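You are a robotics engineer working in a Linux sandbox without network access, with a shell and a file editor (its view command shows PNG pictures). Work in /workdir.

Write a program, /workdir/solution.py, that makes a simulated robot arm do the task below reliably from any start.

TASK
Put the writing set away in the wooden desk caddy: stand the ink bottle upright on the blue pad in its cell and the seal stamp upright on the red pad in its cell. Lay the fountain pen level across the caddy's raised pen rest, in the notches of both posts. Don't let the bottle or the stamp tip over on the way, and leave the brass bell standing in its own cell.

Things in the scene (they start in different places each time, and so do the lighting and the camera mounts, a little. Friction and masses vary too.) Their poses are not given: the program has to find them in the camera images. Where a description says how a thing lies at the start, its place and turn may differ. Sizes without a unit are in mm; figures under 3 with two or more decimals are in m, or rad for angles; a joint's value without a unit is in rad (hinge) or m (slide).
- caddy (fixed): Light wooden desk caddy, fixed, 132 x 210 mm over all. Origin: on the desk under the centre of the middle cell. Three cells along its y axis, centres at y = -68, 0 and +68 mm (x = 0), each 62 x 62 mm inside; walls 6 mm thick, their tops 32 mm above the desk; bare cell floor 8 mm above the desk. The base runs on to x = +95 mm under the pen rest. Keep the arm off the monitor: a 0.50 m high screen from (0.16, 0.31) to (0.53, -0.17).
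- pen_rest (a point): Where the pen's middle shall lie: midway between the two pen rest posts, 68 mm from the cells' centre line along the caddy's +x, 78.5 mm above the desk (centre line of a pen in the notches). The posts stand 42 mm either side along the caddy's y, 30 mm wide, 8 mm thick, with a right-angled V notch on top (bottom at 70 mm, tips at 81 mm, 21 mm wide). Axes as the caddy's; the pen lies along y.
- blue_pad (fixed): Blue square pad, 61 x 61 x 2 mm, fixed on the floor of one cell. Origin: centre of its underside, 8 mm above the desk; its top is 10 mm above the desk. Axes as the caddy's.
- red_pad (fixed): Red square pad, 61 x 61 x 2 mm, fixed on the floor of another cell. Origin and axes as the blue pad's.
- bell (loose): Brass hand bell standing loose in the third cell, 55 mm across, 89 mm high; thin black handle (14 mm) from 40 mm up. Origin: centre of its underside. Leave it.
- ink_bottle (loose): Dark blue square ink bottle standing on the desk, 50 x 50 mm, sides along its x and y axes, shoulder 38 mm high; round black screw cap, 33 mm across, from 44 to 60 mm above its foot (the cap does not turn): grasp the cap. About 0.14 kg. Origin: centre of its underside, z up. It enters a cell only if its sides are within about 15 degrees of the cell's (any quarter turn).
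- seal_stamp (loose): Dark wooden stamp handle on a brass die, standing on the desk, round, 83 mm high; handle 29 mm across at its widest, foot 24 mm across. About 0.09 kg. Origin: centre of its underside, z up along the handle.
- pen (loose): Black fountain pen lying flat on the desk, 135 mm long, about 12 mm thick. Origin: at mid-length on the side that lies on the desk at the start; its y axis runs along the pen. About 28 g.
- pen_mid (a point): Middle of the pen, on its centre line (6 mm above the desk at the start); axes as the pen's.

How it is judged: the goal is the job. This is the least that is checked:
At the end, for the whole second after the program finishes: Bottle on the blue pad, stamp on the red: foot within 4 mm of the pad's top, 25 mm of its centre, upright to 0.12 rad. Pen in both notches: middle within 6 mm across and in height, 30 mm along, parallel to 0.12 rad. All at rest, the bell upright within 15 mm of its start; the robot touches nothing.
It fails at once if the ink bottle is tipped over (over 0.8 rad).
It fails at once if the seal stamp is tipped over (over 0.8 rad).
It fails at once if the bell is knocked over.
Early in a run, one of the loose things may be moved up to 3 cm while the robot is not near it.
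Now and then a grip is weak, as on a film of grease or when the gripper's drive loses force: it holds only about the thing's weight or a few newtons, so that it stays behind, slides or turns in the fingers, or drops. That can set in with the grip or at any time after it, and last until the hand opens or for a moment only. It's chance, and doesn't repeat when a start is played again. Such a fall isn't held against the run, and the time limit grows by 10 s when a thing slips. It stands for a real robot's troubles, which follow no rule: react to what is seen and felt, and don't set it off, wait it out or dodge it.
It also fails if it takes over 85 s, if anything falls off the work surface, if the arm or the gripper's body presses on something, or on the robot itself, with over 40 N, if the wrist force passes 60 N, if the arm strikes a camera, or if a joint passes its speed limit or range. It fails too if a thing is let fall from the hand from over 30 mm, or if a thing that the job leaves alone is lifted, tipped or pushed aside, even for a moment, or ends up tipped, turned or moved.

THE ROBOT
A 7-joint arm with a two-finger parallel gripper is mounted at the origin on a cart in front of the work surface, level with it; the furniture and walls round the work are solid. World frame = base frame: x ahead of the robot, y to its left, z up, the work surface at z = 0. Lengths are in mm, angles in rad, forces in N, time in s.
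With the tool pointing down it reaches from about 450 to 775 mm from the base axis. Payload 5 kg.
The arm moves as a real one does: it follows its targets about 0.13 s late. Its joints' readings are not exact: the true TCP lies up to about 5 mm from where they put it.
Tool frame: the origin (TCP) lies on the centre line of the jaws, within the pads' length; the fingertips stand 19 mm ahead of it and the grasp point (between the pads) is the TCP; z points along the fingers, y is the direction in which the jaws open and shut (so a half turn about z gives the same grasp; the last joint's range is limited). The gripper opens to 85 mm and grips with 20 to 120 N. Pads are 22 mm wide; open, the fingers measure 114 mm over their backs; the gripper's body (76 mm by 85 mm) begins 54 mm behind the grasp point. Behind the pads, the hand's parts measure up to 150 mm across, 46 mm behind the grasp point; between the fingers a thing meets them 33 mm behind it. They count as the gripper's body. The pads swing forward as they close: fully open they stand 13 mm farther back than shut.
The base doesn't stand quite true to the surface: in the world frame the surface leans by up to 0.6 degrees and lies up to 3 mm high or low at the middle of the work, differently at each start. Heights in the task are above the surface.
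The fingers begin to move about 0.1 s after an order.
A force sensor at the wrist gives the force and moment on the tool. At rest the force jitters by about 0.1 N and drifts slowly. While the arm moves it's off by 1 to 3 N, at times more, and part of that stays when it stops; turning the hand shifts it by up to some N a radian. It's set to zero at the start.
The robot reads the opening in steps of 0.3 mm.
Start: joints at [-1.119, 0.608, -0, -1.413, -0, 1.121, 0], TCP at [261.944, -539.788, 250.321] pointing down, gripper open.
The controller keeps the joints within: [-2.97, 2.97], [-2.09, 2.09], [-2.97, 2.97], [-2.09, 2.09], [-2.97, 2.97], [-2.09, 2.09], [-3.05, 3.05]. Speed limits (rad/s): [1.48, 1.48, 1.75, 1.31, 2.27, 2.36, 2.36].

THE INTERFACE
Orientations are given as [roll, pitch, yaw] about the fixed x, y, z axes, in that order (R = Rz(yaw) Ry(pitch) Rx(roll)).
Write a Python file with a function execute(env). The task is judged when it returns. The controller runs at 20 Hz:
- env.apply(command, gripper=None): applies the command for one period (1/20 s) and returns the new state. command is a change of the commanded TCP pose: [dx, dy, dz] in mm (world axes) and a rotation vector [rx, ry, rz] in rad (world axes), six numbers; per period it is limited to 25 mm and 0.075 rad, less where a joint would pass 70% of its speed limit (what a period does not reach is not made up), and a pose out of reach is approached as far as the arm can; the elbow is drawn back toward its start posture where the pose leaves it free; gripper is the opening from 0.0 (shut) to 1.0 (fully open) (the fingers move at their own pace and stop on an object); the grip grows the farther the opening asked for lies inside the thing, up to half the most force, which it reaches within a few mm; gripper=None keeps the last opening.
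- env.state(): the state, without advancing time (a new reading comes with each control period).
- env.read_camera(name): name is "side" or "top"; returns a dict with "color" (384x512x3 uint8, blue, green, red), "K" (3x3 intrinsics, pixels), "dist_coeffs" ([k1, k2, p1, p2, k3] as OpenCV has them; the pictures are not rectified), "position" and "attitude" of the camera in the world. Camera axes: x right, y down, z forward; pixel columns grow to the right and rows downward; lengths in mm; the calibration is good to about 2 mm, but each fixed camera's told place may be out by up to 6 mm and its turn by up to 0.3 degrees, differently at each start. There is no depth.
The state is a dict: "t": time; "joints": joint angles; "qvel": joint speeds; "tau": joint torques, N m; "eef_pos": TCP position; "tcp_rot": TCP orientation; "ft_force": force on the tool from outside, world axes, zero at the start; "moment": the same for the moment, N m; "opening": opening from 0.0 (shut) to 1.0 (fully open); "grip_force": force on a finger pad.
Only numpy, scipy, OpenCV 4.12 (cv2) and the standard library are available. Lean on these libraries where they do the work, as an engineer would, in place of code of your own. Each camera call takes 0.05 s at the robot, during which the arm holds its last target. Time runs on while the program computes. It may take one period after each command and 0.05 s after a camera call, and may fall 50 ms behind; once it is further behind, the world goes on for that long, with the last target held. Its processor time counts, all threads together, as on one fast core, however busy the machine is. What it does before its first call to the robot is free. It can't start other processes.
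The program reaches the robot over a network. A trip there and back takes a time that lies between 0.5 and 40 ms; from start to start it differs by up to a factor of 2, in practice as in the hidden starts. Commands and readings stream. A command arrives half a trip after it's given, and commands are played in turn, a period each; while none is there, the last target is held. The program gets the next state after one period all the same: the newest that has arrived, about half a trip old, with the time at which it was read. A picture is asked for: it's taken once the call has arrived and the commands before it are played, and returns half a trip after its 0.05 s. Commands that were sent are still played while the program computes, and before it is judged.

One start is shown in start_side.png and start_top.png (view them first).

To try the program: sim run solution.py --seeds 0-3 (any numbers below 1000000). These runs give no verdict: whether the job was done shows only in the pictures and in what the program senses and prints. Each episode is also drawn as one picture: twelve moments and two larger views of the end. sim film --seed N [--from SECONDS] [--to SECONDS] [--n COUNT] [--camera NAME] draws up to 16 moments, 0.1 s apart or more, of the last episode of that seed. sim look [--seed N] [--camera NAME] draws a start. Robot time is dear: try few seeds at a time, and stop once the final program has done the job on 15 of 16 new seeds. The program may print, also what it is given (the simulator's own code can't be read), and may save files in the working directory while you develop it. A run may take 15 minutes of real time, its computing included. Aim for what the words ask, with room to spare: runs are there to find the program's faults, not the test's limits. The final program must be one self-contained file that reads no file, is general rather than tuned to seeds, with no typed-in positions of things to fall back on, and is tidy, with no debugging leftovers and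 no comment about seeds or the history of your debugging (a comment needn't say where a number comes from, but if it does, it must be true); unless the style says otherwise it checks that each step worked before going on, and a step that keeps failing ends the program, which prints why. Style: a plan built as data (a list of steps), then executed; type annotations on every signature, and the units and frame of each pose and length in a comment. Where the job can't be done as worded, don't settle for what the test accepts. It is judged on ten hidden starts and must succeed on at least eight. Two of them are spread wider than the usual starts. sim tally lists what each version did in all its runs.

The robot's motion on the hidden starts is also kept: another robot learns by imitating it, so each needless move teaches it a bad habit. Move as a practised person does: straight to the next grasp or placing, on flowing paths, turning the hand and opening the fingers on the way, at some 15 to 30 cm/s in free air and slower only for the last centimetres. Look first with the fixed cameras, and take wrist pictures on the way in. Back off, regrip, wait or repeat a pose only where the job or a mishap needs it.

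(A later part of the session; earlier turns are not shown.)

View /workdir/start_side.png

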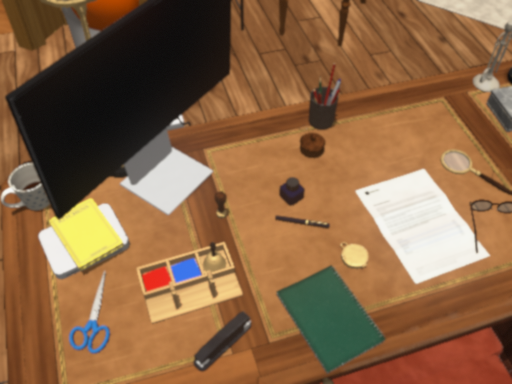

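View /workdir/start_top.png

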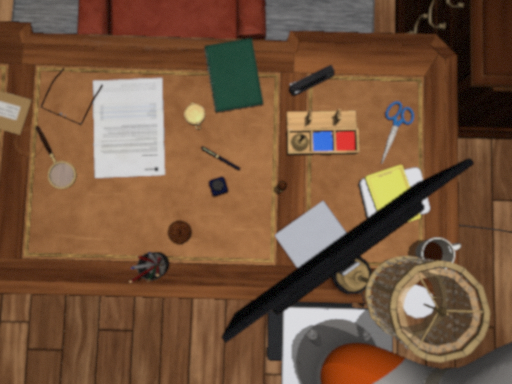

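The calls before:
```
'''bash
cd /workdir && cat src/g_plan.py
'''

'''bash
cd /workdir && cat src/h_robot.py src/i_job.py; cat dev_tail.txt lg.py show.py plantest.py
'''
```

```text
# ------------------------------------------------------------------------------------------------
# Planning
# ------------------------------------------------------------------------------------------------
FREE_SPEED, COLUMN_SPEED, TURN_SPEED = 270.0, 140.0, 1.1  # mm/s in free air, mm/s up and down, rad/s
JOINT_SPEEDS = 0.56 * np.array([1.48, 1.48, 1.75, 1.31, 2.27, 2.36, 2.36])  # rad/s that a route may ask for
# TCP points [mm] that take the arm from its start over the lamp and the monitor.
OVER_THE_LAMP = np.array([[275.0, -420, 430], [370, -245, 570], [410, -80, 625], [410, 150, 595], [375, 310, 460]])
LOOK_RISE = 60.0  # mm above the clear height from which the side camera sees under the hand
DWELL = 0.9  # s that the arm stands at either end of a transfer


@dataclass(frozen=True)
class Handling:
    """How a thing is handled; lengths in mm, speeds in mm/s."""
    grip_height: float  # of the gripped spot above the thing's origin
    width: float  # there
    opening: float  # of the jaws on the way in
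    radius: float  # that it sweeps about the gripped spot
    creep: float  # last stretch of putting it down, which is taken slowly
    creep_speed: float
    drop: float  # most that it is let down by when the arm would otherwise meet the monitor


HANDLING = {BOTTLE.name: Handling(52.0, 33.0, 52.0, 35.0, 27.0, 30.0, 19.0),
            STAMP.name: Handling(68.5, 29.0, 48.0, 16.0, 12.0, 28.0, 5.0),
            PEN.name: Handling(PEN_RADIUS, 12.0, 28.0, 95.0, 12.0, 22.0, 7.0)}


@dataclass
class Routes:
    """A batch of n routes of the TCP: straight legs between k nodes, while the hand turns about one axis."""
    nodes: Array  # (n, k, 3) mm
    progress: Array  # (n, k) share of the turn done at each node
    rot: Array  # (n, 3, 3) at the start
    spin: Array  # (n, 3) whole turn, as a rotation vector [rad]
    speeds: Array  # (k - 1,) mm/s

    def rots(self, progress: Array) -> Array:
        """The hand's rotations (m, n, 3, 3) at `progress` (m, n)."""
        turns = Rotation.from_rotvec((self.spin * progress[..., None]).reshape(-1, 3))
        return turns.as_matrix().reshape(*progress.shape, 3, 3) @ self.rot


@dataclass
class Trial:
    """What a batch of routes does to the arm."""
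    joints: Array  # (n, 7) rad, at the end
    seconds: Array  # (n, k - 1) per leg
    way_gap: Array  # (n,) mm between arm and monitor on the way, less a margin
    end_gap: Array  # (n,) mm at the end
    cost: Array  # (n,) of everything but those two gaps


def travel(start: Array, start_rot: Array, goal: Array, goal_rot: Array, balls: Array, hang: float,
           radius: float, arch: Array, creep: tuple[float, float], rise: Array | float) -> Routes:
    """Routes from TCP poses (n) to TCP poses (n): up, across in an `arch` (n,) [mm], and straight down.
    Whatever hangs `hang` [mm] below the TCP, within `radius` [mm] of it, clears the `balls`.  `creep` is the
    length [mm] and speed [mm/s] of the last leg; the way down starts `rise` (n,) [mm] higher than it must."""
    via = OVER_THE_LAMP if start[0, 1] < OVER_THE_LAMP[0, 1] else np.zeros((0, 3))
    first = np.broadcast_to(via[-1], start.shape) if len(via) else start
    shares = np.linspace(0, 1, 17)
    line = first[:, None] + shares[:, None] * (goal - first)[:, None]
    near = norm(line[:, :, None, :2] - balls[:, :2]) < radius + balls[:, 3] + 12
    clear = np.where(near, balls[:, 2] + balls[:, 3], 0).max(axis=2) + hang + 14
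    spin = Rotation.from_matrix(goal_rot @ start_rot.swapaxes(1, 2)).as_rotvec()
    arch = arch * np.minimum((norm((goal - first)[:, :2]) + 150 * norm(spin)) / 150, 1)
    leave = np.maximum(clear[:, :5].max(axis=1), first[:, 2])
    arrive = np.maximum(clear[:, 12:].max(axis=1), goal[:, 2] + creep[0]) + rise
    middles = [np.maximum(np.maximum(clear[:, part].max(axis=1), np.minimum(leave, arrive)) + arch,
                          leave + share * (arrive - leave) + np.minimum(arch, 15))
               for part, share in ((slice(4, 11), 0.25), (slice(6, 13), 0.75))]
    heights = [leave, *middles, arrive, goal[:, 2] + creep[0], goal[:, 2]]
    across = [np.column_stack([line[:, i, :2], z]) for i, z in zip((0, 4, 12, 16, 16, 16), heights)]
    nodes = np.stack([start] + [np.broadcast_to(point, start.shape) for point in via[:-1]] + across, axis=1)
    speeds = np.array([FREE_SPEED if len(via) else COLUMN_SPEED] + [FREE_SPEED] * (nodes.shape[1] - 4)
                      + [COLUMN_SPEED, creep[1]])
    turning = (norm(np.diff(nodes[..., :3 if len(via) else 2], axis=1)) + 1e-6) * (speeds == FREE_SPEED)
    progress = np.cumsum(np.pad(turning, ((0, 0), (1, 0))), axis=1) / turning.sum(axis=1, keepdims=True)
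    return Routes(nodes, progress, start_rot, spin, speeds)


def risk(gap: Array, scale: float) -> Array:
    """Cost of a `gap` [mm]; it grows e-fold with each `scale` mm less, and linearly once it is a collision."""
    excess = 2 - gap / scale
    return 2 * np.exp(np.minimum(excess, 3.5)) * (1 + np.maximum(excess - 3.5, 0))


def posture_cost(joints: Array, shade_gap: Array) -> Array:
    """Cost of postures (..., 7) near a singularity, a joint's limit or the lamp's shade (`shade_gap` [mm])."""
    return (40 * np.maximum(0.25 - joints[..., 5], 0) + 200 * np.maximum(joints[..., 3] + 0.55, 0)
            + 300 * np.maximum(np.abs(joints) - [2.8, 2.0, 2.8, 2.05, 2.8, 2.05, 2.85], 0).sum(axis=-1)
            + 0.06 * np.maximum(8 - shade_gap, 0))


def try_out(routes: Routes, joints: Array, shift: Array, balls: Array, opening: float) -> Trial:
    """Play routes on the model of the controller, from `joints` (n, 7), the jaws `opening` mm open;
    `shift` [mm] is the monitor's, `balls` are what the hand must miss."""
    legs, turns = np.diff(routes.nodes, axis=1), np.diff(routes.progress, axis=1)
    angles = turns * norm(routes.spin)[:, None]
    seconds = np.maximum(norm(legs) / routes.speeds, angles / TURN_SPEED)
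    counts = np.maximum(norm(legs).max(axis=0) / 70, angles.max(axis=0) / 0.3).astype(int) + 1
    leg = np.repeat(np.arange(len(counts)), counts)
    share = np.concatenate([np.arange(1, count + 1) / count for count in counts])
    points = (routes.nodes[:, leg] + share[:, None] * legs[:, leg]).swapaxes(0, 1)  # (samples, n, 3)
    progress = (routes.progress[:, leg] + share * turns[:, leg]).T
    rots = routes.rots(progress)
    postures = [joints]
    for sample, k in enumerate(leg):
        postures.append(follow(postures[-1], points[sample], rots[sample], seconds[:, k] / counts[k]))
        needed = counts[k] * (np.abs(postures[-1] - postures[-2]) / JOINT_SPEEDS).max(axis=1)
        seconds[:, k] = np.maximum(seconds[:, k], needed)
    postures.append(follow(follow(postures[-1], points[-1], rots[-1], DWELL), points[-1], rots[-1], 0.0))
    postures = np.array(postures[1:])
    solid, shade = arm_gaps(postures, shift)
    inner = np.minimum(progress, 1 - progress)
    margins = 6 * np.minimum(5 * inner, 1)  # for the corners, which are cut when a route is played
    low = (points[..., 2].min(axis=1) < 230) & (leg > 0)
    hand = (hand_gap(points[low], rots[low], opening, balls) - margins[low]).min(axis=0, initial=99)
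    cost = posture_cost(postures, shade).max(axis=0) + risk(hand, 3.0) + 0.6 * seconds.sum(axis=1)
    way_gap = np.where(inner > 0.001, solid[:-1] - margins, 99).min(axis=0)
    return Trial(postures[-1], seconds, way_gap, solid[-2:].min(axis=0), cost)


def fingertip_drop(rot: Array, opening: Array | float) -> Array:
    """How far [mm] the lowest fingertip corner is below the TCP, the jaws `opening` mm open."""
    down = -rot[..., 2, :]
    return (11 * np.abs(down[..., 0]) + (opening / 2 + 7) * np.abs(down[..., 1])
            + (19 - pad_setback(opening)) * down[..., 2])


def held_at(rot: Array, width: float, depth: Array | float, bias: float) -> Array:
    """The gripped spot in the tool frame (..., 3) [mm], if the fingertips reach `depth` [mm] below it.
    In a leaning hand it lies up to `bias` [mm] toward the pads' lower edge."""
    down = -rot[..., 2, :]
    x = bias * np.clip(down[..., 0] / 0.3, -1, 1)
    return np.stack([x, 0 * x, (fingertip_drop(rot, width) - depth - x * down[..., 0]) / down[..., 2]], axis=-1)


@dataclass
class Ways:
    """A batch of n ways to move a thing; spots are where the gripped spot is [mm]."""
    pick_spot: Array  # (n, 3)
    pick_rot: Array  # (n, 3, 3)
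    put_spot: Array  # (n, 3)
    put_rot: Array  # (n, 3, 3)
    held: Array  # (n, 3) the gripped spot in the tool frame
    opening: Array  # (n,) mm on the way in
    cost: Array  # (n,) of the grasp itself

    def pick(self) -> Array:
        """TCP points (n, 3) [mm] at picking up."""
        return self.pick_spot - turned(self.pick_rot, self.held)

    def put(self) -> Array:
        """TCP points (n, 3) [mm] at putting down."""
        return self.put_spot - turned(self.put_rot, self.held)


@dataclass
class Menu:
    """A family of ways to move a thing: the range of each setting, and the ways (n) for settings (n each)."""
    kind: Kind
    ranges: list[tuple[float, float]]
    ways: Callable[..., Ways]
    stows: bool = True  # False: the thing is only fetched nearer


@dataclass
class Transfer:
    """The way chosen to move a thing; lengths in mm, world axes."""
    kind: Kind
    stows: bool
    pick_offset: Array  # of the gripped spot from the thing's origin
    pick_rot: Array
    put_offset: Array  # of the gripped spot, when put down, from the thing's home
    put_rot: Array
    held: Array  # the gripped spot in the tool frame
    opening: float
    heights: Array  # arch and rise on the way in, arch while carrying, drop at the end
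    gaps: tuple[float, float, float]  # foreseen between arm and monitor: on the way, at picking up, at putting down
    cost: float


def bottle_menu(scene: Scene) -> Menu:
    """The cap is gripped from any side, with any lean; the bottle goes in by any quarter turn."""
    (place, yaw), (home, home_yaw), handling = scene.pose(BOTTLE), scene.home(BOTTLE), HANDLING[BOTTLE.name]
    grip, goal = (scene.lifted(spot) + handling.grip_height * UP for spot in (place, home))

    def ways(side: Array, pitch: Array, quarters: Array) -> Ways:
        pick_rot = hand_rot(side - (home_yaw - yaw) - np.floor(quarters) * np.pi / 2, 0, pitch)
        ones = np.ones(len(side))
        return Ways(np.outer(ones, grip), pick_rot, np.outer(ones, goal), hand_rot(side, 0, pitch),
                    held_at(pick_rot, handling.width, 8.0, 4.0), handling.opening * ones, 3 * pitch ** 2)

    return Menu(BOTTLE, [(0.3, 3.6), (-0.1, 0.58), (0, 3.999)], ways)


def stamp_menu(scene: Scene) -> Menu:
    """The knob is gripped from any side, deep if there is room; the stamp may stand a little off the pad's middle."""
    place, (home, home_yaw), handling = scene.pose(STAMP)[0], scene.home(STAMP), HANDLING[STAMP.name]
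    grip, goal = (scene.lifted(spot) + handling.grip_height * UP for spot in (place, home))

    def ways(side: Array, pitch: Array, swing: Array, depth: Array, aside: Array) -> Ways:
        pick_rot, ones, aside = hand_rot(side - swing, 0, pitch), np.ones(len(side)), np.maximum(aside, 0)
        return Ways(np.outer(ones, grip), pick_rot, goal + np.outer(aside, turn("z", home_yaw) @ [-0.5, 1, 0]),
                    hand_rot(side, 0, pitch), held_at(pick_rot, handling.width, depth, 4.0), handling.opening * ones,
                    3 * pitch ** 2 + 0.012 * (20 - depth) ** 2 + 0.15 * aside)

    return Menu(STAMP, [(0.3, 3.6), (-0.1, 0.58), (-2.4, 2.4), (10, 20), (-6, 10)], ways)


def pen_menu(scene: Scene) -> Menu:
    """The pen is gripped square, within the posts' span; the hand may lean along it and roll about it."""
    (place, yaw), (home, home_yaw), handling = scene.pose(PEN), scene.home(PEN), HANDLING[PEN.name]
    grip, goal = (scene.lifted(spot) + PEN_RADIUS * UP for spot in (place, home))

    def ways(pitch: Array, along: Array, roll: Array, put_roll: Array, ends: Array) -> Ways:
        pick_yaw = yaw + np.floor(ends) * np.pi
        pick_rot = hand_rot(pick_yaw + np.pi / 2, roll, pitch)
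        return Ways(grip + along[:, None] * turn("z", pick_yaw)[..., 1], pick_rot,
                    goal + np.outer(along, turn("z", home_yaw)[:, 1]), hand_rot(home_yaw + np.pi / 2, put_roll, pitch),
                    held_at(pick_rot, handling.width, PEN_RADIUS - 0.6, 7.0), np.full(len(roll), handling.opening),
                    3 * (pitch ** 2 + put_roll ** 2) + 120 * np.abs(roll) ** 3 + 0.002 * along ** 2)

    return Menu(PEN, [(-0.4, 0.55), (-21, 21), (-0.3, 0.3), (-0.5, 0.4), (0, 1.999)], ways)


def fetch_menu(scene: Scene, leans: tuple[float, float]) -> Menu:
    """A pen that lies too far out is first taken near an end and laid nearer; the jaws may meet it askew and
    turn it.  With large `leans` [rad] the arm passes round the monitor's end instead of over it."""
    (place, yaw), handling, balls = scene.pose(PEN), HANDLING[PEN.name], scene.balls(PEN)
    grip = scene.lifted(place) + PEN_RADIUS * UP

    def ways(pitch: Array, along: Array, roll: Array, askew: Array, swing: Array, reach: Array, bearing: Array,
             ends: Array) -> Ways:
        pick_yaw = yaw + np.floor(ends) * np.pi
        pick_rot = hand_rot(pick_yaw + np.pi / 2 + askew, roll, pitch)
        middle = np.column_stack([reach * np.cos(bearing), reach * np.sin(bearing), np.full(len(reach), grip[2])])
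        lie = turn("z", pick_yaw + askew + swing)[..., 1]
        pen = middle[:, None] + np.linspace(-65, 65, 6)[:, None] * lie[:, None]
        room = (norm(pen[:, :, None] - balls[:, :3]) - balls[:, 3]).min(axis=(1, 2))
        return Ways(grip + along[:, None] * turn("z", pick_yaw)[..., 1], pick_rot, middle + along[:, None] * lie,
                    turn("z", swing) @ pick_rot, held_at(pick_rot, handling.width, PEN_RADIUS - 0.6, 7.0),
                    handling.opening + 34 * np.abs(askew),
                    4 * askew ** 2 + 120 * np.abs(roll) ** 3 + 20 * np.abs(askew * roll) + 2 * pitch ** 2
                    + risk(room - 20, 8.0) + 0.03 * np.abs(reach - 600))

    return Menu(PEN, [leans, (-50, 50), (-0.3, 0.3), (-0.9, 0.9), (-0.7, 0.7), (570, 650), (0.35, 0.8), (0, 1.999)],
                ways, stows=False)


MENUS = {BOTTLE.name: bottle_menu, STAMP.name: stamp_menu, PEN.name: pen_menu}


def reach_routes(start: Array, start_rot: Array, goal: Array, goal_rot: Array, balls: Array, opening: float,
                 arch: Array, rise: Array) -> Routes:
    """Routes of the empty hand, `opening` mm open, to grasps; see `travel`."""
    return travel(start, start_rot, goal, goal_rot, balls, 24.0, opening / 2 + 12, arch, (5.0, 22.0), rise)


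def carry_routes(start: Array, start_rot: Array, goal: Array, goal_rot: Array, balls: Array, kind: Kind,
                 held: Array, arch: Array) -> Routes:
    """Routes of the hand with a thing whose gripped spot is at `held` (n, 3) [mm, tool frame]; see `travel`."""
    handling = HANDLING[kind.name]
    hang = handling.grip_height - turned(start_rot, held)[:, 2].min()
    return travel(start, start_rot, goal, goal_rot, balls, hang, handling.radius, arch,
                  (handling.creep, handling.creep_speed), 0.0)


class Chooser:
    """Searches a menu for the best way, for the arm that stands at TCP pose (`point` [mm], `rot`) with `joints`.
    With `look` the hand comes down from where the side camera sees under it.

    A way is coded as numbers from 0 to 1: the menu's settings, then a half turn of the hand and four heights."""

    def __init__(self, scene: Scene, menu: Menu, point: Array, rot: Array, joints: Array, look: bool) -> None:
        self.scene, self.menu, self.start, self.look = scene, menu, (point, rot, joints), look
        self.handling, self.shift = HANDLING[menu.kind.name], scene.calibration.monitor_shift()
        self.everything, self.others = scene.balls(), scene.balls(menu.kind)
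        self.tall = self.others[self.others[:, 2] + self.others[:, 3] > 45]
        self.random = np.random.default_rng(0)

    def decode(self, codes: Array) -> tuple[Ways, Array]:
        """The ways for codes (n, settings + 5), and their heights (n, 4) [mm] as in Transfer."""
        low, high = np.transpose(self.menu.ranges)
        ways = self.menu.ways(*(low + codes[:, :-5] * (high - low)).T)
        flip = turn("z", np.pi * (codes[:, -5] > 0.5))
        early = np.maximum(2 * codes[:, -1] - 1, 0) * self.menu.stows
        heights = np.column_stack([codes[:, -4:-1] ** 2 * [220, 260, 140] + [15, LOOK_RISE * self.look, 15],
                                   early * self.handling.drop])
        return replace(ways, pick_rot=ways.pick_rot @ flip, put_rot=ways.put_rot @ flip, held=turned(flip, ways.held),
                       put_spot=ways.put_spot + np.outer(heights[:, 3], UP), cost=ways.cost + 7 * early), heights

    def standing_cost(self, codes: Array) -> Array:
        """A quick cost of each way, from the postures that the arm would settle to at its two ends."""
        ways, _ = self.decode(codes)
        cost = ways.cost + 0.5 * np.arccos(np.clip((ways.pick_rot[..., 1] * ways.put_rot[..., 1]).sum(axis=1), -1, 1))
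        for points, rots, opening in ((ways.pick(), ways.pick_rot, ways.opening.mean()),
                                      (ways.put(), ways.put_rot, self.handling.width + 12)):
            joints = settled_joints(points, rots) * [1, 1, 1, 1, 1, 1, 0]
            solid, shade = arm_gaps(joints, self.shift)
            near = self.others[norm(self.others[:, :2] - points[:, :2].mean(axis=0)) < 130]
            cost += (risk(solid, 7.0) + posture_cost(joints, shade)
                     + risk(hand_gap(points, rots, opening, np.vstack([CLUTTER, near])), 3.0))
        return cost

    def moving_cost(self, codes: Array) -> tuple[Array, Array]:
        """The cost of each way when played on the controller's model, and its gaps (n, 3) [mm] as in Transfer."""
        ways, heights = self.decode(codes)
        point, rot, joints = (np.repeat(value[None], len(codes), axis=0) for value in self.start)
        opening, pick = ways.opening.max(), ways.pick()
        inward = try_out(reach_routes(point, rot, pick, ways.pick_rot, self.everything, opening, *heights.T[:2]),
                         joints, self.shift, self.tall, opening)
        carry = try_out(carry_routes(pick, ways.pick_rot, ways.put(), ways.put_rot, self.others, self.menu.kind,
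                                     ways.held, heights[:, 2]),
                        inward.joints, self.shift, self.tall, self.handling.width + 12)
        gaps = np.column_stack([np.minimum(inward.way_gap, carry.way_gap), inward.end_gap, carry.end_gap])
        near = self.others[norm(self.others[:, :2] - pick[:, :2].mean(axis=0)) < 130]
        cost = (ways.cost + inward.cost + carry.cost + 0.01 * heights[:, 2] + risk(gaps[:, 0], 3.0)
                + risk(gaps[:, 1], 4.0) + risk(gaps[:, 2], 4.0)
                + risk(hand_gap(pick, ways.pick_rot, opening, np.vstack([CLUTTER, near])), 3.0))
        return cost, gaps

    def varied(self, codes: Array, count: int, spread: float) -> Array:
        """`count` codes: those given, and copies of them with about half their numbers jittered."""
        copies = codes[np.arange(count - len(codes)) % len(codes)]
        jitter = self.random.normal(0, spread, copies.shape) * (self.random.random(copies.shape) < 0.6)
        jitter[:, -4:] *= 2.5
        return np.vstack([codes, np.clip(copies + jitter, 0, 1)])

    def best(self) -> Transfer:
        """Draw many ways, keep those that can be stood at, and refine them in play."""
        codes = self.random.random((700, len(self.menu.ranges) + 5))
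        codes = self.varied(codes[np.argsort(self.standing_cost(codes))[:50]], 300, 0.08)
        codes = np.tile(codes[np.argsort(self.standing_cost(codes))[:45]], (2, 1))
        codes[:, -5] = np.repeat([0.0, 1.0], 45)
        codes[:, -4:-1] = self.random.random((90, 3)) * 0.85
        cost, gaps = self.moving_cost(codes)
        for count, (keep, spread) in enumerate([(14, 0.07), (8, 0.05), (5, 0.035), (3, 0.02)]
                                               + [(6, 0.06), (4, 0.04), (3, 0.03), (2, 0.02), (2, 0.012)]):
            if count == 4 and gaps[cost.argmin()].min() > 7:
                break
            codes = self.varied(codes[np.argsort(cost)[:keep]], 60, spread)
            cost, gaps = self.moving_cost(codes)
        n, (ways, heights), scene, kind = cost.argmin(), self.decode(codes), self.scene, self.menu.kind
        return Transfer(kind, self.menu.stows, ways.pick_spot[n] - scene.lifted(scene.pose(kind)[0]), ways.pick_rot[n],
                        ways.put_spot[n] - heights[n, 3] * UP - scene.lifted(scene.home(kind)[0]), ways.put_rot[n],
                        ways.held[n], float(ways.opening[n]), heights[n], tuple(gaps[n]), float(cost[n]))
```

```text
# ------------------------------------------------------------------------------------------------
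# Moving
# ------------------------------------------------------------------------------------------------
FULL_OPENING = 85.0  # mm
TOUCH_FORCE = 3.5  # N, sudden change at the wrist
GRAZE_TORQUE = 2.0  # N m, sudden change at the shoulder
SAFE_GAP = 3.5  # mm between arm and monitor, by the model, below which a touch is possible


class Robot:
    """The arm and gripper.  Points are TCP points [mm], corrected for the errors of the joints' readings."""

    def __init__(self, env: Any) -> None:
        self.env = env
        self.states = [env.state()]
        self.calibration = Calibration()
        self.sent = np.array(self.states[-1]["eef_pos"], float)  # the commanded point, as the controller has it
        self.rot = Rotation.from_euler("xyz", self.states[-1]["tcp_rot"]).as_matrix()  # commanded
        self.jaws = FULL_OPENING  # mm, commanded

    def read(self, name: str) -> Any:
        """The newest reading of that name."""
        return self.states[-1][name]

    def opening(self) -> float:
        """The jaws' opening [mm]."""
        return self.read("opening") * FULL_OPENING

    def joints(self) -> Array:
        """The joints [rad], corrected."""
        return self.read("joints") + self.calibration.errors[Calibration.JOINTS]

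    def correction(self) -> Array:
        """How far [mm] the TCP is from where the joints' readings put it."""
        return self.calibration.arm_rows(self.read("joints"), self.read("eef_pos")) @ self.calibration.errors

    def point(self) -> Array:
        """Where the TCP is."""
        return self.read("eef_pos") + self.correction()

    def target(self) -> Array:
        """Where the TCP has been sent."""
        return self.sent + self.correction()

    def step(self, point: Array | None = None, rot: Array | None = None) -> None:
        """Spend one period going to a pose; by default, the pose last sent."""
        move = np.zeros(3) if point is None else point - self.target()
        rot = self.rot if rot is None else rot
        spin = Rotation.from_matrix(rot @ self.rot.T).as_rotvec()
        self.states.append(self.env.apply(np.concatenate([move, spin]), self.jaws / FULL_OPENING))
        self.sent, self.rot = self.sent + move, rot

    def settle(self) -> None:
        """Let the arm come to rest, and take over any part of a move that the controller did not make."""
        for _ in range(12):
            self.step()
            if norm(self.read("eef_pos") - self.states[-2]["eef_pos"]) < 0.35:
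                break
        rot = Rotation.from_euler("xyz", self.read("tcp_rot")).as_matrix()
        if norm(self.read("eef_pos") - self.sent) > 1.2 or Rotation.from_matrix(rot @ self.rot.T).magnitude() > 0.012:
            for _ in range(3):
                self.step()
            self.sent = np.array(self.read("eef_pos"), float)
            self.rot = Rotation.from_euler("xyz", self.read("tcp_rot")).as_matrix()

    def look(self) -> list[View]:
        """The top and side views."""
        return [View.of(camera, self.env.read_camera(camera)) for camera in Calibration.CAMERAS]

    def hiders(self) -> Array:
        """Balls (n, 4) [mm] that cover the arm and the hand."""
        half = self.opening() / 2
        hand = [[0, 0, -75, 46]] + [[0, side * y, z, radius] for side in (-1, 1) for y, z, radius in (
            (half + 4, 8, 14), (half + 9, -12, 17), (half + 17, -35, 23), (50, -65, 24))]
        return np.vstack([np.column_stack([arm_balls(self.joints()), ARM_BALLS[:, 3] + 6]),
                          placed(np.array(hand), self.point(), self.rot)])

    def jump(self, name: str) -> Array:
        """The newest reading of that name less its recent level."""
        return self.read(name) - np.median([state[name] for state in self.states[-7:-1]], axis=0)

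    def gap(self) -> float:
        """The gap [mm] that the arm will have to the monitor at the pose sent."""
        joints = follow(self.joints()[None], self.target()[None], self.rot[None], 0.1)
        return float(arm_gaps(joints, self.calibration.monitor_shift())[0][0])

    def timed(self, routes: Routes, legs: slice = slice(None)) -> tuple[Array, Array]:
        """One route, or some of its legs, as poses per period: x, y, z [mm] and progress (m, 4), and rotations
        (m, 3, 3).  Corners are rounded and the ends eased."""
        seconds = try_out(routes, self.joints()[None], np.zeros(3), CLUTTER, 0.0).seconds[0][legs]
        nodes = np.column_stack([routes.nodes[0], routes.progress[0]])[legs.start:][:len(seconds) + 1]
        times = np.concatenate([[0], np.cumsum(seconds + 1e-6)])
        ticks = np.arange(-0.2, times[-1] + 0.25, PERIOD)
        track = gaussian_filter1d(np.column_stack([np.interp(ticks, times, column) for column in nodes.T]),
                                  2.2, axis=0, mode="nearest", truncate=2.0)
        return track, routes.rots(track[:, 3:])[:, 0]

    def shift_by(self, move: Array, speed: float, watch: Callable[[], None] | None = None) -> None:
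        """Move the TCP straight by `move` [mm], at up to `speed` [mm/s]."""
        start, count = self.target(), int(1.5 * norm(move) / speed / PERIOD) + 3
        for share in np.arange(1, count + 1) / count:
            self.step(start + move * share ** 2 * (3 - 2 * share))
            if watch:
                watch()

    def fly(self, track: Array, rots: Array, jaws: float | None = None,
            watch: Callable[[], None] | None = None) -> None:
        """Play a timed route.  The jaws go to `jaws` [mm] once the hand is clear; `watch` is called each period."""
        for pose, rot in zip(track, rots):
            if jaws is not None and pose[3] > 0.03:
                self.jaws = jaws
            self.step(pose[:3], rot)
            if watch:
                watch()

    def land(self, track: Array, rots: Array, beyond: float, early: float = 0.0, jaws: float | None = None,
             watch: Callable[[], None] | None = None) -> str:
        """Play a timed route whose last part leads straight down, feeling the way there, and go up to
        `beyond` mm farther.  Returns why it stopped: "touched" with the hand or its load, "grazed" the monitor,
        "cramped" by the monitor within `early` mm of the end, or "arrived"."""
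        down = int(np.argmax(track[:, 3] > 0.9995))
        self.fly(track[:down], rots[:down], jaws, watch)
        goal, heights = track[-1, :3], track[down:, 2]
        speeds = np.maximum(-np.gradient(heights) / PERIOD, 16.0)  # mm/s
        offset, last_gap, steady = self.target() - goal, np.inf, 0
        while offset[2] > -beyond + 1e-6:
            gap = self.gap()
            if gap < min(SAFE_GAP, last_gap) and offset[2] < early:
                return "cramped"
            speed = min(np.interp(-offset[2], -heights, speeds), max(9 + 12 * (gap - SAFE_GAP), 9))
            last_gap, steady = gap, steady + 1 if speed < 25 else 0
            offset = np.append(0.5 * offset[:2], max(offset[2] - speed * PERIOD, -beyond))
            self.step(goal + offset, rots[-1])
            if watch:
                watch()
            if outcome := self.feel(steady > 3 and gap < SAFE_GAP + 2):
                return outcome
        for _ in range(3 if beyond else 0):
            self.step()
            if outcome := self.feel(False):
                return outcome
        return "arrived"

    def feel(self, near_monitor: bool) -> str | None:
        """Stop a descent at once if the hand has "touched" something or the arm has "grazed" the monitor."""
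        force = self.jump("ft_force")
        if force[2] > TOUCH_FORCE or norm(force) > 2 * TOUCH_FORCE:
            self.step(self.point() + 0.3 * UP)
            return "touched"
        if near_monitor and self.jump("tau")[1] > GRAZE_TORQUE:
            self.step(self.point() + 2.5 * UP)
            return "grazed"
        return None


# ------------------------------------------------------------------------------------------------
# The job
# ------------------------------------------------------------------------------------------------
ATTEMPTS = 4  # per thing
SQUEEZE = 8.0  # mm by which the jaws are sent inside a thing


class Job:
    """The steps of the job.  Each raises StepFailed if it did not work."""

    def __init__(self, env: Any) -> None:
        self.robot = Robot(env)
        self.scene = Scene(self.robot.look())
        self.robot.calibration = self.scene.calibration
        self.confirmed: set[str] = set()  # things seen again since the arm set out
        self.transfer: Transfer | None = None
        self.holding = False

    def observe(self, kinds: tuple[Kind, ...] = ()) -> tuple[list[View], dict[str, float | None]]:
        """With the arm at rest: refine the calibration and see how far [mm] the given things have moved."""
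        views = self.robot.look()
        for view in views:
            self.scene.calibration.sight_dome(view, self.robot.read("joints"))
        moves = {kind.name: self.scene.track(kind, views, self.robot.hiders()) for kind in kinds}
        self.confirmed |= {name for name, move in moves.items() if move is not None}
        return views, moves

    def waiting(self, but: Kind | None = None) -> tuple[Kind, ...]:
        """The things still on the desk."""
        return tuple(kind for kind in KINDS if kind.name not in self.scene.stowed and kind is not but)

    def pick_point(self) -> Array:
        """The TCP point [mm] for picking up."""
        way = self.transfer
        return self.scene.lifted(self.scene.pose(way.kind)[0]) + way.pick_offset - way.pick_rot @ way.held

    def put_point(self) -> Array:
        """The TCP point [mm] for putting down."""
        way = self.transfer
        return self.scene.lifted(self.scene.home(way.kind)[0]) + way.put_offset - way.put_rot @ way.held

    def choose(self, kind: Kind) -> None:
        """Choose how to grip the thing and carry it."""
        def best(menu: Menu) -> Transfer:
            return Chooser(self.scene, menu, self.robot.target(), self.robot.rot, self.robot.joints(),
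                           kind.name not in self.confirmed).best()

        way = best(MENUS[kind.name](self.scene))
        if kind is PEN and min(way.gaps) < 3:
            fetches = [best(fetch_menu(self.scene, (-0.1, 0.6)))]
            if min(fetches[0].gaps) < 4:
                fetches.append(best(fetch_menu(self.scene, (0.7, 1.1))))
            way = min([way] + [replace(fetch, cost=fetch.cost + 12) for fetch in fetches], key=lambda one: one.cost)
        if min(way.gaps) < -5:
            raise StepFailed(f"the monitor leaves the arm no way to move the {kind.name}")
        self.transfer = way

    def reach(self, kind: Kind) -> None:
        """Bring the open jaws round the thing.  If it has not been seen lately, look on the way down."""
        robot = self.robot
        heights = self.transfer.heights[:2]
        for _ in range(2):
            way = self.transfer
            routes = reach_routes(robot.target()[None], robot.rot[None], self.pick_point()[None], way.pick_rot[None],
                                  self.scene.balls(), way.opening, *heights[:, None])
            if kind.name in self.confirmed:
                break
            robot.fly(*robot.timed(routes, slice(-2)), way.opening)
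            robot.settle()
            moves = self.observe(self.waiting())[1]
            if moves[kind.name] is None:
                raise StepFailed(f"the {kind.name} is not where it was")
            heights = np.zeros(2)
            if moves[kind.name]:
                self.choose(kind)
                heights = self.transfer.heights[:2]
        outcome = robot.land(*robot.timed(routes), 7.0 if kind is PEN else 0.0, jaws=way.opening)
        high = robot.point()[2] - self.pick_point()[2]
        if outcome == "grazed" or (outcome == "touched" and high > 7):
            raise StepFailed(f"the arm {outcome} something {high:.0f} mm above the {kind.name}")
        if outcome == "touched":
            robot.settle()
            if kind is PEN:
                tip = robot.read("eef_pos") - fingertip_drop(robot.rot, robot.opening()) * UP
                self.scene.calibration.touched_desk(robot.read("joints"), tip)

    def grip(self, kind: Kind) -> None:
        """Close the jaws, keeping the fingertips' height, and check that the thing is between them."""
        robot, way, width = self.robot, self.transfer, HANDLING[kind.name].width
        tips = robot.target() - fingertip_drop(robot.rot, way.opening) * UP
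        for jaws in np.arange(way.opening - 4, width - SQUEEZE - 4, -4.0):
            robot.jaws = max(jaws, width - SQUEEZE)
            robot.step(tips + fingertip_drop(robot.rot, max(jaws, width)) * UP if kind is PEN else None)
        self.observe()
        robot.step()
        if not (-3 < robot.opening() - width < (5 if way.stows else 20) and robot.read("grip_force") > 1):
            raise StepFailed(f"the jaws closed to {robot.opening():.0f} mm on the {kind.name}")
        spot = self.scene.lifted(self.scene.pose(kind)[0]) + way.pick_offset
        way.held = (spot - robot.point()) @ robot.rot * [1, 0, 1]
        self.holding = True

    def watch_load(self) -> None:
        """Fail as soon as the jaws close on nothing."""
        kind = self.transfer.kind
        if self.robot.opening() < HANDLING[kind.name].width - 0.6 * SQUEEZE:
            self.holding = False
            raise StepFailed(f"the {kind.name} slipped from the jaws")

    def carry(self, kind: Kind) -> None:
        """Carry the thing over and lower it until it is felt to rest."""
        robot, way, handling = self.robot, self.transfer, HANDLING[kind.name]

        def routes(arch: float) -> Routes:
            return carry_routes(robot.target()[None], robot.rot[None], self.put_point()[None], way.put_rot[None],
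                                self.scene.balls(kind), kind, way.held[None], np.array([arch]))

        arch = way.heights[2]
        if kind is BOTTLE:
            robot.fly(*robot.timed(routes(arch), slice(-2)), watch=self.watch_load)
            robot.settle()
            self.check_load(kind)
            arch = 0.0
        outcome = robot.land(*robot.timed(routes(arch)), 5.0, handling.drop * way.stows, watch=self.watch_load)
        high = robot.point()[2] - self.put_point()[2]
        print(f"{kind.name}: {outcome} {high:+.1f} mm from its rest")
        if high > (4.5 if outcome == "touched" else handling.drop + 4):
            raise StepFailed(f"the {kind.name} stopped {high:.0f} mm above its rest")

    def check_load(self, kind: Kind) -> None:
        """See how the thing hangs in the jaws."""
        robot, way = self.robot, self.transfer
        views = self.observe()[0]
        place = robot.point() + robot.rot @ way.held - HANDLING[kind.name].grip_height * UP
        place = place - self.scene.calibration.desk_height(place) * UP
        yaw = self.scene.home(kind)[1]
        seen = look_near(views[1], kind, self.scene.calibration.apparent(views[1], place), [yaw],
                         np.vstack([robot.hiders(), self.scene.balls(kind, walls=False)]), 6)
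        if seen:
            print("held", self.scene.calibration.locate([seen], kind.symmetry)[0] - place, seen.yaw - yaw, seen.support, seen.visible)

    def release(self, kind: Kind) -> None:
        """Open the jaws, and meanwhile look at what is still to do."""
        robot, way, width = self.robot, self.transfer, HANDLING[kind.name].width
        robot.jaws = max(width + 12, 0 if way.stows else way.opening)
        for _ in range(3):
            robot.step()
        self.holding = False
        if way.stows:
            self.scene.stowed[kind.name] = self.scene.home(kind)
        self.observe(self.waiting(kind))
        robot.step()
        if robot.opening() < width + 5:
            raise StepFailed(f"the jaws did not let go of the {kind.name}")
        if not way.stows:
            self.find(kind)

    def find(self, kind: Kind) -> None:
        """Lift the hand off, and find the thing wherever it is now."""
        robot = self.robot
        robot.shift_by(max(170 - robot.target()[2], 0) * UP, 200)
        robot.settle()
        views = self.observe()[0]
        if not self.scene.search(kind, views[::-1], robot.hiders()):
            raise StepFailed(f"the {kind.name} is not to be seen")
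        self.confirmed.add(kind.name)

    def withdraw(self) -> None:
        """Lift the hand clear and check that everything is in its place."""
        self.robot.shift_by(80 * UP, 200)
        self.robot.settle()
        print(self.observe(KINDS)[1])


def execute(env: Any) -> None:
    """Do the job."""
    job = Job(env)
    for kind in KINDS:
        while kind.name not in job.scene.stowed:
            for step in (job.choose, job.reach, job.grip, job.carry, job.release):
                step(kind)
    job.withdraw()


# ---- development wrapper
import pickle, time
np.set_printoptions(precision=1, suppress=True, linewidth=200)
class _Env:
    def __init__(s, env): s.e = env; s.f = None; s.buf = []
    def put(s, r):
        s.buf.append(r)
        if s.f:
            for r in s.buf: pickle.dump(r, s.f)
            s.buf = []; s.f.flush()
    def state(s): return s.e.state()
    def apply(s, c, g=None):
        st = s.e.apply(c, g); s.put(('l', c, g, st)); return st
    def read_camera(s, n):
        c = s.e.read_camera(n)
        if not s.f:
            name = 'r%d' % (int(abs(c['position'].sum()) * 1000) % 1000000); s.f = open('runs/%s.pkl' % name, 'wb'); print('log', name)
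        s.put(('c', n, c, s.e.state())); return c
def _lean(R): return '%3.0f/%.2f' % (np.degrees(np.arctan2(-R[1, 2], -R[0, 2])), np.arccos(-R[2, 2]))
def _wrap(name):
    f = getattr(Job, name)
    def g(self, *a, **k):
        n = len(self.robot.states); t = self.robot.read('t'); self.robot.env.put(('m', name, t))
        try: return f(self, *a, **k)
        finally:
            r = self.robot; S = r.states[n - 1:]; T = self.transfer
            if name == 'choose' and T: print('%5.1f %s cost %.1f gaps %.0f %.0f %.0f pick %s put %s h' % (t, T.kind.name if T.stows else 'FETCH', T.cost, *T.gaps, _lean(T.pick_rot), _lean(T.put_rot)), T.heights.round(), self.scene.pose(T.kind)[0][:2].round(), self.scene.home(T.kind)[0][:2].round())
            else:
                q = np.array([s['joints'] for s in S]) + r.calibration.errors[12:19]; so, sh = arm_gaps(q, r.calibration.monitor_shift())
                print('%5.1f   %-8s gap %.1f end %.1f shade %.0f F %.0f open %.1f grip %.0f q6 %.2f err %.1f' % (r.read('t'), name, so.min(), so[-1], sh.min(), max(norm(s['ft_force']) for s in S), r.opening(), r.read('grip_force'), q[:, 5].min(), norm(r.sent - r.read('eef_pos'))), T.held if name == 'grip' else '')
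    setattr(Job, name, g)
for _n in ('choose', 'reach', 'grip', 'carry', 'release', 'find', 'recover', 'withdraw'):
    if hasattr(Job, _n): _wrap(_n)
_track = Scene.track
def _tr(self, kind, *a):
    m = _track(self, kind, *a)
    if m != 0: print('        track', kind.name, m and round(m, 1))
    return m
Scene.track = _tr
_td = Calibration.touched_desk
def _t(self, q, tip):
    print('        desk touch surprise %.1f' % (tip[2] - ((self.desk_rows(tip) - self.arm_rows(q, tip)) @ self.errors)[2])); _td(self, q, tip)
Calibration.touched_desk = _t
_execute = execute
def execute(env): _execute(_Env(env))
import sys,pickle,numpy as np
np.set_printoptions(precision=1,suppress=True,linewidth=200)
def rd(n):
    f=open('runs/%s.pkl'%n,'rb');o=[]
    while True:
        try:o.append(pickle.load(f))
        except Exception: return o
if __name__=='__main__':
  R=rd(sys.argv[1]); rng=[tuple(map(float,a.split('-'))) for a in sys.argv[2:]]
  for r in R:
    t=r[2] if r[0]=='m' else r[3]['t']
    if any(a<=t<=b for a,b in rng):
        if r[0]=='l': s=r[3]; print('%.2f'%t,r[1][:3],'g %.1f'%(r[2]*85),s['eef_pos'],'F',s['ft_force'],'op %.1f gf %.0f tau %.1f'%(s['opening']*85,s['grip_force'],s['tau'][1]))
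        else: print('%.2f'%t,r[0],r[1])
from lg import *
import cv2
R=[r for r in rd(sys.argv[1]) if r[0]=='c']
print([(i//2,round(r[3]['t'],1)) for i,r in enumerate(R) if r[1]=='side'])
ims=[np.vstack([cv2.resize(R[2*i][2]['color'][50:250,150:390],(600,500),interpolation=cv2.INTER_CUBIC),cv2.resize(R[2*i+1][2]['color'][130:330,120:360],(600,500),interpolation=cv2.INTER_CUBIC)]) for i in map(int,sys.argv[2:])]
cv2.imwrite('pics/a.png',np.hstack(ims))
from ptest import *
import sys
def lean(R): return '%3.0f/%.2f'%(np.degrees(np.arctan2(-R[1,2],-R[0,2])),np.arccos(-R[2,2]))
def desc(T): return '%s cost %5.1f gaps %3.0f %3.0f %3.0f pick %s put %s turn %4.1f h %3d %3d %3d %2d'%(T.kind.name[:3] if T.stows else 'FET',T.cost,*T.gaps,lean(T.pick_rot),lean(T.put_rot),Rotation.from_matrix(T.put_rot@T.pick_rot.T).as_rotvec()[2],*T.heights)
def play(sc,T,p,R,q):
    K=T.kind; pick=sc.lifted(sc.pose(K)[0])+T.pick_offset-T.pick_rot@T.held; put=sc.lifted(sc.home(K)[0])+T.put_offset-T.put_rot@T.held; sh=sc.calibration.monitor_shift()
    a=try_out(reach_routes(p[None],R[None],pick[None],T.pick_rot[None],sc.balls(),T.opening,T.heights[:1],T.heights[1:2]),q[None],sh,sc.balls(K),40)
    b=try_out(carry_routes(pick[None],T.pick_rot[None],put[None],T.put_rot[None],sc.balls(K),K,T.held[None],T.heights[2:3]),a.joints,sh,sc.balls(K),40)
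    return put,T.put_rot,b.joints[0]
def plan_all(sc,tag):
    q=U.Q0.copy();p=np.array([261.9,-539.8,250.3]);R=hand_rot(-1.119,0,0)
    for K in KINDS:
        t=time.process_time(); T=Chooser(sc,MENUS[K.name](sc),p,R,q,K is BOTTLE).best(); t=time.process_time()-t
        print(tag,desc(T),'t %.2f'%t)
        if K is PEN and T.cost>16:
            for l in ((-.1,.6),(.7,1.1)):
              t=time.process_time(); F=Chooser(sc,fetch_menu(sc,l),p,R,q,False).best(); print('      |',desc(F),'t %.2f'%(time.process_time()-t))
        p,R,q=play(sc,T,p,R,q); sc.stowed[K.name]=sc.home(K)
if __name__=='__main__':
  for k,d in enumerate(starts()):
    sc=Scene([View.of(c,d[c]) for c in ('top','side')])
    plan_all(sc,'%2d'%k)
```

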